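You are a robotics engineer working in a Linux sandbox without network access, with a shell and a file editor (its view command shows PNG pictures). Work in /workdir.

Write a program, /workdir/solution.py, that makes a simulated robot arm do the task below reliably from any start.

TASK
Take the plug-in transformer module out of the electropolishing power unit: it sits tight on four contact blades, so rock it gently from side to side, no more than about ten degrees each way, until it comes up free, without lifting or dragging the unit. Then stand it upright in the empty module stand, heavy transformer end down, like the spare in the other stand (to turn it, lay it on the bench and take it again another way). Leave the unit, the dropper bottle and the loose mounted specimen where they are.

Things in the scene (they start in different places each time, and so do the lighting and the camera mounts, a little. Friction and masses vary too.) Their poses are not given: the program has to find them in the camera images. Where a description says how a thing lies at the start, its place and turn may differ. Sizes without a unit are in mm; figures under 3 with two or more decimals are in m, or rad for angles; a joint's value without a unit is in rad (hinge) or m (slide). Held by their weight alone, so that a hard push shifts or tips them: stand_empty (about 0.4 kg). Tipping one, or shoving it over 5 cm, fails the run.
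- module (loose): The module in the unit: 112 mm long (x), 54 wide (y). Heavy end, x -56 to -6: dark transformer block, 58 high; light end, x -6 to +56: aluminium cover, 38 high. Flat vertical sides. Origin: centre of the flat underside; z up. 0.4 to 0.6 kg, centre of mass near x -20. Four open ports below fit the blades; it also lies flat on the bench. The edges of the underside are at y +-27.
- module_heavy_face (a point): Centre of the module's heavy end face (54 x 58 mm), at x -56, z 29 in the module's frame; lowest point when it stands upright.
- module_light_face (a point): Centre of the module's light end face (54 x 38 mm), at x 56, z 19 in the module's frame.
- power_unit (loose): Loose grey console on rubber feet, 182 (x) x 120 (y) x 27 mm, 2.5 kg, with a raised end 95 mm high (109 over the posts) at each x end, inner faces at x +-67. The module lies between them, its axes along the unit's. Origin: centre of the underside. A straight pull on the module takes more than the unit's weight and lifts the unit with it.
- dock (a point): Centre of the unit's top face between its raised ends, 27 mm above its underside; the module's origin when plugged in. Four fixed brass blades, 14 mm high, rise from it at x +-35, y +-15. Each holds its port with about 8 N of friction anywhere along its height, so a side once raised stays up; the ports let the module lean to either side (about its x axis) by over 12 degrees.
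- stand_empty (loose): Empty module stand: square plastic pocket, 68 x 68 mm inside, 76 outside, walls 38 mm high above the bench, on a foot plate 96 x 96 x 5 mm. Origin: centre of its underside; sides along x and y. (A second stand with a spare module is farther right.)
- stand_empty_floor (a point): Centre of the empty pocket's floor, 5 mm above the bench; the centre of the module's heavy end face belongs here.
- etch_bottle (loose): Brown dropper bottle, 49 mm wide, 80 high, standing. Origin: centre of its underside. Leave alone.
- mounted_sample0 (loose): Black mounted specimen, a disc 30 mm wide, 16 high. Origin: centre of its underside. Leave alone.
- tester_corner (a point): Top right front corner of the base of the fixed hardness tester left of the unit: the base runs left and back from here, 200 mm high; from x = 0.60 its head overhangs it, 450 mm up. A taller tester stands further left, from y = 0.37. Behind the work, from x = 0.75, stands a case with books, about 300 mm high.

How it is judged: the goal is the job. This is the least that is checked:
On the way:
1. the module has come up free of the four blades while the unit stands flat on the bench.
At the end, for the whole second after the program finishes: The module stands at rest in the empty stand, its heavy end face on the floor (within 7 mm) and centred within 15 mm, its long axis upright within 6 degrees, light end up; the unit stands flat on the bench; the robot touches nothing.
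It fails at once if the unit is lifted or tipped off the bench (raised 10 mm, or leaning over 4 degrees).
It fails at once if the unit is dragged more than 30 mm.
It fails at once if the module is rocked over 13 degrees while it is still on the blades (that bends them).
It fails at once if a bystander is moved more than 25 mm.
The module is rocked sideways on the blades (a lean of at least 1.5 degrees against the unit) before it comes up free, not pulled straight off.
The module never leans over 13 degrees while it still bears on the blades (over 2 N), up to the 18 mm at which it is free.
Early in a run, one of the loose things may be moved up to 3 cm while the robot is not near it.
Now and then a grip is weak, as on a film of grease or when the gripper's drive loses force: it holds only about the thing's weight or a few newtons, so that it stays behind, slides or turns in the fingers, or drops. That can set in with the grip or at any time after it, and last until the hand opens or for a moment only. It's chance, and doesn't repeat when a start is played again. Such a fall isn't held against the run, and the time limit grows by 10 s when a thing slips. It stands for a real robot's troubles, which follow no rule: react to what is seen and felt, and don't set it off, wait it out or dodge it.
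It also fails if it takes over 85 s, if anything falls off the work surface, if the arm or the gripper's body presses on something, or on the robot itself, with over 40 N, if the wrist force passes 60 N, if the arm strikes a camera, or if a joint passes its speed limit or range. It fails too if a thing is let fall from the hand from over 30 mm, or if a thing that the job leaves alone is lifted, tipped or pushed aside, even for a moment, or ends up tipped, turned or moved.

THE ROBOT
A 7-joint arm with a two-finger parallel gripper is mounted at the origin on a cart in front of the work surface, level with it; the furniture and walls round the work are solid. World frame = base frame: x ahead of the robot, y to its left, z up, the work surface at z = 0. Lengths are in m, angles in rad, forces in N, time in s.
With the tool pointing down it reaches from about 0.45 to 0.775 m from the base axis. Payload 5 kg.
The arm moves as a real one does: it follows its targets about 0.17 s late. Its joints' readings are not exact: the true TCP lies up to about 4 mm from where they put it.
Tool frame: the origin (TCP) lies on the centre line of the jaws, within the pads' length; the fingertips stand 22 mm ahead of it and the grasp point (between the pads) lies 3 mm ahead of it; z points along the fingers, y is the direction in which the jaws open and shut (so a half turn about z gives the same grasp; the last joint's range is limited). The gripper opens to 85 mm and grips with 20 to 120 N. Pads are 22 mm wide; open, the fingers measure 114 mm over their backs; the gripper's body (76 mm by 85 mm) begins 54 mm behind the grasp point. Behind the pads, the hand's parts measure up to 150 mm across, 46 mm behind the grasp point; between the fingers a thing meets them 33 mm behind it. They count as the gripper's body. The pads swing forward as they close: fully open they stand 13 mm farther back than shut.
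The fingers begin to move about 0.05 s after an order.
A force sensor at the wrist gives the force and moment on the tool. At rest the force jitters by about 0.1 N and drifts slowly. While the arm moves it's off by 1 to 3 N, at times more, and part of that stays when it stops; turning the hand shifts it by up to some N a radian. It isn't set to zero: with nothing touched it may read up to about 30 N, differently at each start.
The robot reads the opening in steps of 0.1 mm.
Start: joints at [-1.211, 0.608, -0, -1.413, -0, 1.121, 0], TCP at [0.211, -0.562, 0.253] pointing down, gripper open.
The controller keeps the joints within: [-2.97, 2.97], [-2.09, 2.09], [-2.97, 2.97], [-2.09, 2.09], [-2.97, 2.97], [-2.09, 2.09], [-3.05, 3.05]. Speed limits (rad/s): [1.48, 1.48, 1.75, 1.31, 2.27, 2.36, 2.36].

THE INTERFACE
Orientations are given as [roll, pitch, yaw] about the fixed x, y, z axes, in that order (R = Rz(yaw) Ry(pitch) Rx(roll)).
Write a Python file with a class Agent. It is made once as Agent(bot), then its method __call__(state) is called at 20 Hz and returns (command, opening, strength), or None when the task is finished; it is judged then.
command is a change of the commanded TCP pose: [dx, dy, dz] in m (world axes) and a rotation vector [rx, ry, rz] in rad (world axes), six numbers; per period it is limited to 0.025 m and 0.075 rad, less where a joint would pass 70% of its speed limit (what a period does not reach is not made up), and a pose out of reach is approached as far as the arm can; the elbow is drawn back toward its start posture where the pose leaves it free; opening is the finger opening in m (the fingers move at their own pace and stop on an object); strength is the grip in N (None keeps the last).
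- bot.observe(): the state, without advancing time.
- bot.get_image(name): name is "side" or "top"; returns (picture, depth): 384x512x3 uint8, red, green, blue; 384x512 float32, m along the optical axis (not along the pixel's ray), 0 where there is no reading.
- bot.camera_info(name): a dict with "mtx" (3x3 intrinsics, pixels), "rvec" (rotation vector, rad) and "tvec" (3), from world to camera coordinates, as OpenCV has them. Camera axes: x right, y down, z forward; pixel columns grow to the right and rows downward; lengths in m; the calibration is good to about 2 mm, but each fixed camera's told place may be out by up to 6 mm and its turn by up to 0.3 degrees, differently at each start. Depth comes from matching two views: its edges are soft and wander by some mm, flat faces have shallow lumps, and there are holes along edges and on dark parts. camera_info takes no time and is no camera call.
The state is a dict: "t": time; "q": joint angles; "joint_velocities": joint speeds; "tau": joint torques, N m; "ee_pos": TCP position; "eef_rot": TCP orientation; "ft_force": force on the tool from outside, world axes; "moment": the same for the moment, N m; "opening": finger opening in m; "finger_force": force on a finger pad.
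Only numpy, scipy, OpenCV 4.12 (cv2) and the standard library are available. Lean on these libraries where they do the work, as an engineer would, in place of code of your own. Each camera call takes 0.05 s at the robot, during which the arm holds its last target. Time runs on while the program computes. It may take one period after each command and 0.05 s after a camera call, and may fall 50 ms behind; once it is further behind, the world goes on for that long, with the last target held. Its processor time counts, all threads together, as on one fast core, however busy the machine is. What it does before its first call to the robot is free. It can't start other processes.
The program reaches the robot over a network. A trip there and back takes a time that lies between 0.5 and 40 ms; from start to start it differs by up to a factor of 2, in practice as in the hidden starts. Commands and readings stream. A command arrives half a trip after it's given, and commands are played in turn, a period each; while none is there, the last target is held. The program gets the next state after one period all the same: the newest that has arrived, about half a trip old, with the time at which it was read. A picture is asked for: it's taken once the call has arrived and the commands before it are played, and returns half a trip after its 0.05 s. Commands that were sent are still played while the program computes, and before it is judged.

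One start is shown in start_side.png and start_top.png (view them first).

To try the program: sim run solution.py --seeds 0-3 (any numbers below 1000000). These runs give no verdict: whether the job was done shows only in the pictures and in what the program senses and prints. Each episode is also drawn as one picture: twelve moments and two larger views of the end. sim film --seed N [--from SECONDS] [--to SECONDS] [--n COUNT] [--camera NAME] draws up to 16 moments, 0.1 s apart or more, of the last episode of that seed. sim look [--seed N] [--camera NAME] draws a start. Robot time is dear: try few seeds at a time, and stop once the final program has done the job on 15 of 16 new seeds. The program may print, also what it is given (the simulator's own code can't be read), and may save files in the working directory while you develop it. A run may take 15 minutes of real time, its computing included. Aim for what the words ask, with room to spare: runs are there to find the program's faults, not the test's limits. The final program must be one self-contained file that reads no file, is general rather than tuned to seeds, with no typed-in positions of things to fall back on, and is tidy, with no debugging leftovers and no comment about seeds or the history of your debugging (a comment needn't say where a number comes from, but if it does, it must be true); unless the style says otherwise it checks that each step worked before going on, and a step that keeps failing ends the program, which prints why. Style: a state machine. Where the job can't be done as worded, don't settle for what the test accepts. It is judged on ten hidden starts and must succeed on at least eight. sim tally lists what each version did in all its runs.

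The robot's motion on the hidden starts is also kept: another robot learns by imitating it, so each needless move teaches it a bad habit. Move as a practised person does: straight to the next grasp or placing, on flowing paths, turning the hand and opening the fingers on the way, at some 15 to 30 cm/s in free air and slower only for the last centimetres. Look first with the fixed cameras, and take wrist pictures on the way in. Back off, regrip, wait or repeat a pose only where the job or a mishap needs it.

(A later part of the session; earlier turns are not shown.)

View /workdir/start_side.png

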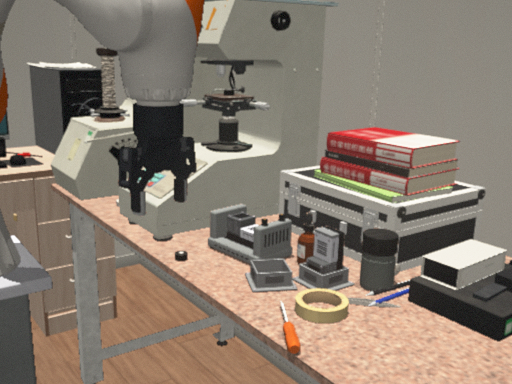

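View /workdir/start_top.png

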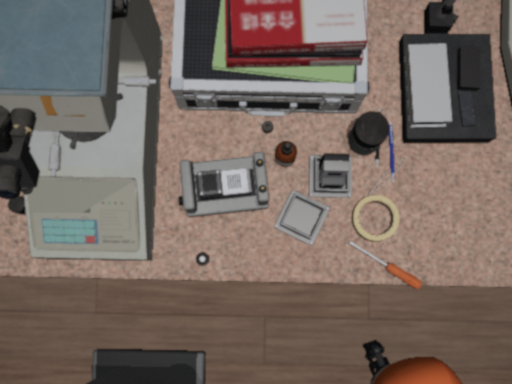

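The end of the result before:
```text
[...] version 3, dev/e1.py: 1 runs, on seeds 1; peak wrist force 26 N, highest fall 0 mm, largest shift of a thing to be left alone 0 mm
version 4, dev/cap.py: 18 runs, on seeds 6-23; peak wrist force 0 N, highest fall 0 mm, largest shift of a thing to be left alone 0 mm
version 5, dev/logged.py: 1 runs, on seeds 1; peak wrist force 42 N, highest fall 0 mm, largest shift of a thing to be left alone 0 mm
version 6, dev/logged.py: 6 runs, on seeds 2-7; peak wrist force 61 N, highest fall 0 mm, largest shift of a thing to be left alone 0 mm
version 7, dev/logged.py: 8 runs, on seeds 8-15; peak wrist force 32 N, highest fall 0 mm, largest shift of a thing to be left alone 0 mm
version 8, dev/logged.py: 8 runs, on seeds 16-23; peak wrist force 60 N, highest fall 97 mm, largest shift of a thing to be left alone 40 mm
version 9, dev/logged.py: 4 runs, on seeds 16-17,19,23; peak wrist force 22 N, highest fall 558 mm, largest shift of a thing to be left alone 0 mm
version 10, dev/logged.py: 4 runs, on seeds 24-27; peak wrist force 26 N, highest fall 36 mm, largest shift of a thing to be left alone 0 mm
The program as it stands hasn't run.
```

```bash
cd /workdir && cat -n solution.py | sed -n 278,378p
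```

```bash
cd /workdir && cat -n solution.py | sed -n 888,1008p
```

```bash
cd /workdir && cat -n solution.py | sed -n '1248,$p'
```

```text
   278	    def level(self, depth):
   279	        """Find the depth scale that puts the bench at z = 0."""
   280	        x, y, z = (self.centre + self.rays[::3, ::3] * depth[::3, ::3, None]).reshape(-1, 3).T
   281	        z = z[(np.abs(z) < 0.025) & (x > 0.35) & (np.hypot(x, y) < 0.85)]
   282	        z = z[np.abs(z - np.median(z)) < 0.008]
   283	        self.depth_scale = self.centre[2] / (self.centre[2] - np.median(z))
   284	
   285	
   286	class View:
   287	    """One picture, and where the arm was when it was taken."""
   288	
   289	    # Brightness and two colour differences; colour weighs more, as shadows change it less.
   290	    MIX = np.array([[0.33, 0.33, 0.33], [2.0, -1.5, -0.5], [0.0, 1.0, -1.0]], np.float32)
   291	
   292	    def __init__(self, camera, picture, depth, q):
   293	        if camera.depth_scale is None:
   294	            camera.level(depth)
   295	        self.camera, self.hand = camera, np.eye(4)
   296	        self.hand[:3, 3], self.hand[:3, :3], _, self.elbow = forward(q)
   297	        self.depth = cv2.medianBlur(depth, 3) * np.float32(camera.depth_scale)
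   298	        self.colour = cv2.transform(picture.astype(np.float32), self.MIX)
   299	
   300	    def points(self):
   301	        return self.camera.centre.astype(np.float32) + self.camera.rays * self.depth[..., None]
   302	
   303	    def depth_at(self, pixels):
   304	        u, v = np.moveaxis(np.rint(pixels).astype(int), -1, 0)
   305	        return self.depth[v.clip(0, 383), u.clip(0, 511)]
   306	
   307	    def robot_mask(self, module=None):
   308	        """Pixels that may show the robot, or the module at the given pose."""
   309	        centres = spheres(self.hand[None], self.elbow[None])[0]
   310	        upper_arm = np.linspace(centres[-1], UP * SHOULDER, 5)
   311	        centres, radii = np.r_[centres, upper_arm], np.r_[RADII, np.full(5, 0.1)]
   312	        radii = radii * 1.3 + 0.012
   313	        if module is not None:
   314	            centres, radii = np.r_[centres, apply(module, MODULE_OUTLINE)], np.r_[radii, [0.02] * len(MODULE_OUTLINE)]
   315	        mask = np.zeros(self.depth.shape, np.uint8)
   316	        for pixel, depth, radius in zip(*self.camera.project(centres), radii):
   317	            cv2.circle(mask, np.rint(pixel).astype(int), round(radius * self.camera.K[0, 0] / depth), 1, -1)
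   318	        return mask
   319	
   320	    def height_map(self):
   321	        """Mean height seen in each map cell."""
   322	        p = self.points()[self.depth > 0]
   323	        p = p[p[:, 2] > -0.03]
   324	        index, size = np.ravel_multi_index(cells(p), MAP_SHAPE), np.prod(MAP_SHAPE)
   325	        mean = np.bincount(index, p[:, 2], size) / np.maximum(np.bincount(index, minlength=size), 1)
   326	        return mean.reshape(MAP_SHAPE).astype(np.float32)
   327	
   328	
   329	class Finder:
   330	    """Finds a shape that stands on the bench by matching its heights against a height map."""
   331	
   332	    def __init__(self, shape, reach, yaws, blur):
   333	        self.reach, self.templates = reach, []
   334	        x, y = np.meshgrid(*[np.arange(-reach, reach + MM / 2, MM)] * 2, indexing="ij")
   335	        for yaw in np.radians(yaws):
   336	            c, s = np.cos(yaw), np.sin(yaw)
   337	            heights = shape.heights(c * x + s * y, c * y - s * x).astype(np.float32)
   338	            self.templates.append((yaw, cv2.GaussianBlur(heights, (0, 0), blur)[::4, ::4].copy()))
   339	
   340	    def find(self, heights):
   341	        """The best pose, and its squared error as a share of the shape's own."""
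   342	        best = (np.inf,)
   343	        for yaw, template in self.templates:
   344	            error, _, (j, i), _ = cv2.minMaxLoc(cv2.matchTemplate(heights, template, cv2.TM_SQDIFF))
   345	            best = min(best, (error / np.sum(template ** 2), MAP_X[i], MAP_Y[j], yaw))
   346	        error, x, y, yaw = best
   347	        return frame((x + self.reach, y + self.reach, 0), (0, 0, yaw)), error
   348	
   349	
   350	UNIT_FINDER = Finder(LOADED_UNIT, 0.096, np.arange(0, 360, 6), 3.5)
   351	STAND_FINDER = Finder(STAND, 0.044, np.arange(0, 90, 7.5), 4.5)
   352	
   353	Fit = namedtuple("Fit", "pose contrast shown")
   354	
   355	
   356	def edge_profiles(view, shape, T, twists):
   357	    """For each visible piece of edge, the picture's contrast across it and how far each twist moves it."""
   358	    camera, middle = view.camera, shape.edges.mean(1)
   359	    pixels, depth = camera.project(apply(T, shape.edges))
   360	    along = pixels[:, -1] - pixels[:, 0]
   361	    length = np.linalg.norm(along, axis=1)
   362	    seen = view.depth_at(pixels)
   363	    facing = ~shape.hides(middle, apply(np.linalg.inv(T), camera.centre)[0]) & (length > 1.5)
   364	    shown = facing & ~((seen > 0) & (seen < depth - 0.035)).any(1)
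   365	    if not shown.any():
   366	        return np.zeros((0, len(PROFILE))), np.zeros((0, len(twists))), 0.0
   367	    normal = along[shown, ::-1] * (1, -1) / length[shown, None]
   368	    across = pixels[shown, :, None] + PROFILE[:, None] * normal[:, None, None]
   369	    colour = cv2.remap(view.colour, across.reshape(-1, len(PROFILE), 2).astype(np.float32), None, cv2.INTER_CUBIC)
   370	    slope = np.gradient(colour.reshape(-1, 4, len(PROFILE), 3).mean(1), axis=1)
   371	    contrast = np.sqrt(np.linalg.norm(slope, axis=2)) * length[shown, None]
   372	    contrast *= shown.sum() / facing.sum() / contrast.mean(1).sum()  # each view counts by how much it shows
   373	    here = camera.project(apply(T, middle[shown]))[0]
   374	    moved = camera.project(apply(nudged(T, twists), middle[shown]))[0]
   375	    return contrast, ((moved - here) * normal).sum(2).T, shown.sum() / facing.sum()
   376	
   377	
   378	def fit_edges(views, shape, T, twists, steps=(2.0, 0.6), span=4, stiffness=0.0):
```

```text
   888	        self.name, self.activity = "SURVEY", self.survey()
   889	        self.site = self.planner = self.plan = self.plan_cost = self.lookout = None
   890	        self.unit = self.stand = self.module = self.grasp = self.tare = self.seat = None
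   891	        self.bias_rows = [(np.r_[row, 0], 0.0, 5 * MM) for row in np.eye(2)]
   892	        self.unseen_slide = None  # the first grasp's direction and bias, until its error along the module is known
   893	        self.passing_view = self.unit_side_offset = None
   894	        self.weight = 4.0
   895	
   896	    def __call__(self, state):
   897	        self.arm.read(state)
   898	        try:
   899	            while self.name != "DONE":
   900	                try:
   901	                    next(self.activity)
   902	                    return self.arm.command()
   903	                except StopIteration as end:
   904	                    self.enter(end.value)
   905	            print("Done: the module stands in the stand.")
   906	        except Failure as failure:
   907	            print(f"Stopped in {self.name}: {failure}.")
   908	        return None
   909	
   910	    def enter(self, name):
   911	        self.tries[name] += 1
   912	        if self.tries[name] > MAX_TRIES:
   913	            raise Failure(f"{name} has been tried {MAX_TRIES} times without success")
   914	        self.name = name
   915	        if name != "DONE":
   916	            self.activity = self.states[name]()
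   917	
   918	    def mishap(self, what, next_state):
   919	        print(f"{self.arm.state['t']:.1f} s, {self.name}: {what}; going to {next_state}.")
   920	        return next_state
   921	
   922	    def lost(self):
   923	        self.arm.halt()
   924	        return self.mishap("the module is no longer in the hand", "SEARCH")
   925	
   926	    # -- sensing
   927	
   928	    def picture(self, name):
   929	        before = self.bot.observe()["q"]
   930	        picture, depth = self.bot.get_image(name)
   931	        return View(getattr(self, name), picture, depth, 0.35 * before + 0.65 * self.bot.observe()["q"])
   932	
   933	    def look(self):
   934	        return [self.picture("top"), self.picture("side")]
   935	
   936	    def held_module(self):
   937	        return as_frame(self.arm.pose) @ np.linalg.inv(self.grasp.hand)
   938	
   939	    def dropped(self):
   940	        return "dropped" if self.arm.state["opening"] < self.grasp.width - 0.008 else None
   941	
   942	    def learn_bias(self, *rows):
   943	        """Add measurements (direction, bias along it, its uncertainty) and refit the bias."""
   944	        self.bias_rows += rows
   945	        A = np.array([direction[:2] / sigma for direction, _, sigma in self.bias_rows])
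   946	        b = np.array([value / sigma for _, value, sigma in self.bias_rows])
   947	        self.arm.set_bias(np.r_[np.linalg.lstsq(A, b, rcond=None)[0], 0])
   948	
   949	    def update_site(self, views, module):
   950	        self.stand = track(views, STAND, self.stand)
   951	        self.site.take_top(views[0], module, self.things())
   952	        self.site.take_side(views[1], module)
   953	        self.rebuild_site()
   954	
   955	    def things(self):
   956	        return (EMPTY_UNIT, self.unit), (STAND, self.stand)
   957	
   958	    def rebuild_site(self, *more):
   959	        self.site.rebuild(*self.things(), *more)
   960	
   961	    def make_plan(self, module, carries, lift):
   962	        self.plan = self.planner.plan(self.arm.q, self.arm.pose, module, self.stand, carries, lift)
   963	        self.plan_cost, self.grasp = self.planner.cost_of(self.plan, self.stand), self.plan.carry
   964	
   965	    def approach_path(self, last_speed):
   966	        """Path to the grasp on the module, the last part straight along the fingers."""
   967	        hand = self.module @ self.grasp.hand
   968	        goal, before = as_pose(hand), as_pose(hand @ frame((0, 0, 0.048)))
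   969	        self.rebuild_site((MODULE, self.module))
   970	        path = arch(self.site, self.arm.pose, before)
   971	        self.rebuild_site()
   972	        if path is None:
   973	            raise Failure("no clear way to the module")
   974	        return np.r_[path, line(before, goal)], np.r_[np.full(len(path), SPEED), np.linspace(2, 1, 12) * last_speed]
   975	
   976	    def register_side_camera(self, view):
   977	        """Shift the side camera until it sees the stand and the unit where the top camera does."""
   978	        twists = np.c_[self.side.R[:2], np.zeros((2, 3))] * MM
   979	        fits = [(fit_edges([view], shape, T, twists, (1.6, 0.5), span=12), T)
   980	                for shape, T in ((STAND, self.stand), (LOADED_UNIT, self.unit))]
   981	        fit, T = fits[0] if fits[0][0].shown > 0.5 and fits[0][0].contrast > 1.5 else fits[1]
   982	        shift = fit.pose[:3, 3] - T[:3, 3]
   983	        self.unit_side_offset = (fits[1][0].pose - self.unit)[:3, 3] - shift
   984	        self.side.centre = self.side.centre - shift
   985	        self.side.depth_scale *= self.side.centre[2] / (self.side.centre[2] + shift[2])
   986	        self.learn_bias((self.side.R[0], -shift @ self.side.R[0], 5 * MM))
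   987	
   988	    def module_near(self, views, expected, twists, spans):
   989	        """The module's pose if it lies within spans of twists from where it is expected, else None."""
   990	        poses = nudged(expected, lattice(*[np.arange(-n, n + 1) for n in spans]) @ twists)
   991	        best = polish(views, poses[depth_score(views, poses).argmax()], twists / 2, 2)
   992	        scores = depth_score(views, np.array([expected, best]))
   993	        pose = best if scores[1] > scores[0] + 0.12 else expected
   994	        return pose if depth_fit(views, pose[None])[1][0] < 0.15 else None
   995	
   996	    def module_anywhere(self, views):
   997	        """Look for the module among whatever stands where nothing stood before."""
   998	        top = views[0]
   999	        points = top.points()
  1000	        near = (top.depth > 0) & (top.robot_mask() == 0) & (points[..., 2] > 0.02) & (points[..., 2] < 0.18)
  1001	        near[near] = self.site.distance(points[near]) > 3 * MM
  1002	        count, labels, stats, _ = cv2.connectedComponentsWithStats(
  1003	            cv2.morphologyEx(near.astype(np.uint8), cv2.MORPH_OPEN, np.ones((5, 5))))
  1004	        guesses = [self.unit @ DOCK, self.module, *(self.stand @ SEATS)]
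  1005	        yaws = frame(rpy=lattice([0], [0], np.radians(np.arange(0, 360, 15))))
  1006	        for label in 1 + np.argsort(-stats[1:, cv2.CC_STAT_AREA])[:min(count - 1, 2)]:
  1007	            blob = points[labels == label]
  1008	            for rest in RESTS:
```

```text
  1248	            return self.mishap("the jaws did not close on the module", "SEARCH")
  1249	        held = np.linalg.inv(as_frame(arm.pose)) @ self.module
  1250	        planned = np.linalg.inv(self.grasp.hand)
  1251	        planned[[0, 2], 3] = held[[0, 2], 3]
  1252	        self.grasp = self.grasp._replace(hand=np.linalg.inv(planned))
  1253	        return "TURN"
  1254	
  1255	    def turn(self):
  1256	        """Lift the module, feel that all of it comes along, and swing it upright over the stand."""
  1257	        arm = self.arm
  1258	        origin, hand = arm.pose, as_frame(arm.pose)
  1259	        path = self.planner.turn_path(arm.q, origin, self.stand, self.grasp)
  1260	        if path is None:
  1261	            return self.mishap("there is no clear way to the stand", "SEARCH")
  1262	        lever = apply(self.module, np.array([[-0.02, 0, 0.025]]))[0] - hand[:3, 3] - SENSOR_BACK * hand[:3, 2]
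  1263	        moment = np.cross(lever, -UP * self.weight)
  1264	
  1265	        def event():
  1266	            risen = arm.hand()[2, 3] - origin[2]
  1267	            if risen < 0.022:
  1268	                carried = (arm.wrench - self.tare)[3:] @ moment / (moment @ moment)
  1269	                if arm.grip_is_weak() or (risen > 0.010 and np.linalg.norm(moment) > 0.3 and carried < 0.6):
  1270	                    return "slipping"
  1271	            return self.dropped()
  1272	
  1273	        speeds = np.r_[np.linspace(0.04, 0.12, 12), np.full(len(path) - 12, SPEED)]
  1274	        outcome = yield from arm.follow(path, speeds, event)
  1275	        if outcome == "dropped":
  1276	            return self.lost()
  1277	        if outcome == "slipping":
  1278	            arm.halt()
  1279	            yield from arm.open(OPEN + 0.004, self.grasp.width)
  1280	            return self.mishap("the module slips in the fingers", "REGRIP")
  1281	        return "ALIGN"
  1282	
  1283	    def align(self):
  1284	        """See how the module hangs in the hand, and bring it square over the pocket."""
  1285	        arm = self.arm
  1286	        yield from arm.settle()
  1287	        if self.dropped():
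  1288	            return self.lost()
  1289	        views = self.look()
  1290	        self.stand = track(views, STAND, self.stand)
  1291	        self.grasp = self.grasp._replace(hand=self.inspect_grasp(views)[0])
  1292	        module = self.held_module()
  1293	        distance, angle = min((gap(module, seat) for seat in shifted(self.stand @ SEATS, UP * HOVER)),
  1294	                              key=lambda pair: pair[1])
  1295	        if distance > 0.02 or angle > 0.15:
  1296	            lift = max(RIM + 0.012 - apply(module, MODULE_OUTLINE)[:, 2].min(), 0)
  1297	            path = self.planner.turn_path(arm.q, arm.pose, self.stand, self.grasp, lift)
  1298	            if path is None:
  1299	                raise Failure("the module has turned in the fingers and cannot be brought upright")
  1300	            yield from arm.follow(path, 0.15, self.dropped)
  1301	            return self.mishap("the module was not square over the pocket", "ALIGN")
  1302	        self.seat = as_pose(min(self.stand @ SEATS, key=lambda seat: gap(module, seat)[1]) @ self.grasp.hand)
  1303	        return "INSERT"
  1304	
  1305	    def insert(self):
  1306	        """Lower the module to the pocket's floor; if it meets the rim, feel where, and move off it."""
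  1307	        arm, seat = self.arm, self.seat
  1308	        self.tare, rim = arm.wrench, RIM - FLOOR
  1309	        creep = CREEP * (1.2 + 2 * np.sin(seat[4]) ** 2)  # a slanting hand gives more
  1310	        stations = [(rim + 0.008, 0.04), (rim + 0.0035, creep), (rim - 0.005, creep), (rim - 0.010, 0.06),
  1311	                    (0.010, 0.04), (0.0035, creep), (-0.015, creep)]
  1312	        outcome = yield from arm.descend(seat, stations, lambda: arm.force[2] - self.tare[2] > TOUCH or self.dropped())
  1313	        if outcome == "dropped":
  1314	            return self.lost()
  1315	        height = arm.hand()[2, 3] - seat[2]
  1316	        wrench = (yield from arm.ease_off(self.tare[2])) - self.tare
  1317	        if height < 0.018:
  1318	            return "RELEASE"
  1319	        hand = arm.hand()
  1320	        face = apply(hand @ np.linalg.inv(self.grasp.hand), HEAVY_FACE)[0]
  1321	        moment = wrench[3:] - np.cross(face - hand[:3, 3] - SENSOR_BACK * hand[:3, 2], wrench[:3])
  1322	        contact = np.cross(UP, moment)  # from the face's centre toward where the rim bears on it
  1323	        yield from arm.move(raised(arm.pose, 0.008), 0.06)
  1324	        if self.tries["INSERT"] % 3 == 0:
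  1325	            yield from arm.move(raised(seat, HOVER), 0.06)
  1326	            return self.mishap("the module met the rim again", "ALIGN")
  1327	        yield from arm.settle()
  1328	        self.seat = np.r_[seat[:2] - 0.005 * contact[:2] / np.linalg.norm(contact), seat[2] + height - rim, seat[3:]]
  1329	        return self.mishap("the module met the rim", "INSERT")
  1330	
  1331	    def release(self):
  1332	        """Let go, lift the hand clear, and see that the module stands in the pocket."""
  1333	        arm = self.arm
  1334	        self.module = min(self.stand @ SEATS, key=lambda seat: gap(self.held_module(), seat)[1])
  1335	        yield from arm.open(OPEN + 0.006, self.grasp.width)
  1336	        yield from arm.move(raised(arm.pose, 0.065), 0.2)
  1337	        yield from arm.wait(0.15)
  1338	        found = self.module_near(self.look(), self.module, np.diag([0.005, 0.005, 0.01, 0.1, 0.1, 0.1])[:5],
  1339	                                 (1, 1, 3, 0, 0))
  1340	        if found is None or not self.stands_in_stand(found):
  1341	            return self.mishap("the module does not stand in the pocket", "SEARCH")
  1342	        return "DONE"
  1343	
  1344	    def search(self):
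  1345	        """Draw back until the cameras show the module, and choose how to take it."""
  1346	        arm = self.arm
  1347	        self.unseen_slide = self.passing_view = None
  1348	        yield from arm.open(OPEN + 0.004, self.grasp.width)
  1349	        clear = raised(arm.pose, np.clip(0.2 - arm.pose[2], 0, 0.07))
  1350	        away = arch(self.site, clear, self.lookout)
  1351	        if away is None:
  1352	            raise Failure("no clear way back from the bench")
  1353	        yield from arm.follow(np.r_[line(arm.pose, clear), away])
  1354	        yield from arm.settle()
  1355	        views = self.look()
  1356	        self.stand = track(views, STAND, self.stand)
  1357	        module = self.module_anywhere(views)
  1358	        if module is None:
  1359	            raise Failure("the module is nowhere to be seen")
  1360	        self.module = module
  1361	        if self.stands_in_stand(module):
  1362	            return "DONE"
  1363	        self.update_site(views, module)
  1364	        distance, angle = gap(module, self.unit @ DOCK)
  1365	        if distance < 0.016 and angle < 0.09 and np.linalg.norm((module - self.unit)[:2, 3]) < 0.004:
  1366	            self.module = shifted(self.unit @ DOCK, UP * np.clip(module[2, 3] - DOCK[2, 3], 0, 0.014))
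  1367	            self.make_plan(self.module, CARRY_GRASPS[:2], 0.018)
  1368	            return "REACH"
  1369	        return "FETCH"
  1370	
  1371	    def fetch(self):
  1372	        """Take a loose module: by the cover if it can be stood up from there, else to lay it elsewhere."""
  1373	        arm = self.arm
  1374	        poses = as_poses(self.module @ np.array([grasp.hand for grasp in TURN_GRASPS]))
  1375	        costs = self.planner.turns(self.module[None], self.stand)[:, 0] + self.planner.travel(arm.pose, poses)
  1376	        direct = False
  1377	        for k in np.argsort(costs)[:np.isfinite(costs).sum()]:
  1378	            q = end_joints(arm.q, line(arm.pose, poses[k], 30))
  1379	            if q is not None and self.planner.turn_path(q, poses[k], self.stand, TURN_GRASPS[k]) is not None:
  1380	                self.grasp, direct = TURN_GRASPS[k], True
  1381	                break
  1382	        else:
  1383	            carries = [grasp for grasp in CARRY_GRASPS if (self.module @ grasp.hand)[2, 2] > 0.7]
  1384	            hands = self.module @ np.array([grasp.hand for grasp in carries]).reshape(-1, 4, 4)
  1385	            if not carries or (self.site.clearance(hands) < -3 * MM).all():
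  1386	                raise Failure("the module lies where the hand cannot take it")
  1387	            self.make_plan(self.module, carries, 0.02)
  1388	        arm.opening, free = self.grasp.width + 0.022, arm.force
  1389	        if (yield from arm.follow(*self.approach_path(0.018), lambda: np.linalg.norm(arm.force - free) > 9)):
  1390	            arm.halt()
  1391	            return self.mishap("the hand met something on its way in", "SEARCH")
  1392	        if direct:
  1393	            return "REGRIP"
  1394	        yield from arm.settle()
  1395	        self.tare = arm.wrench
  1396	        if not (yield from arm.close(self.grasp.width)):
  1397	            return self.mishap("the jaws did not close on the module", "SEARCH")
  1398	        return "CARRY"
```

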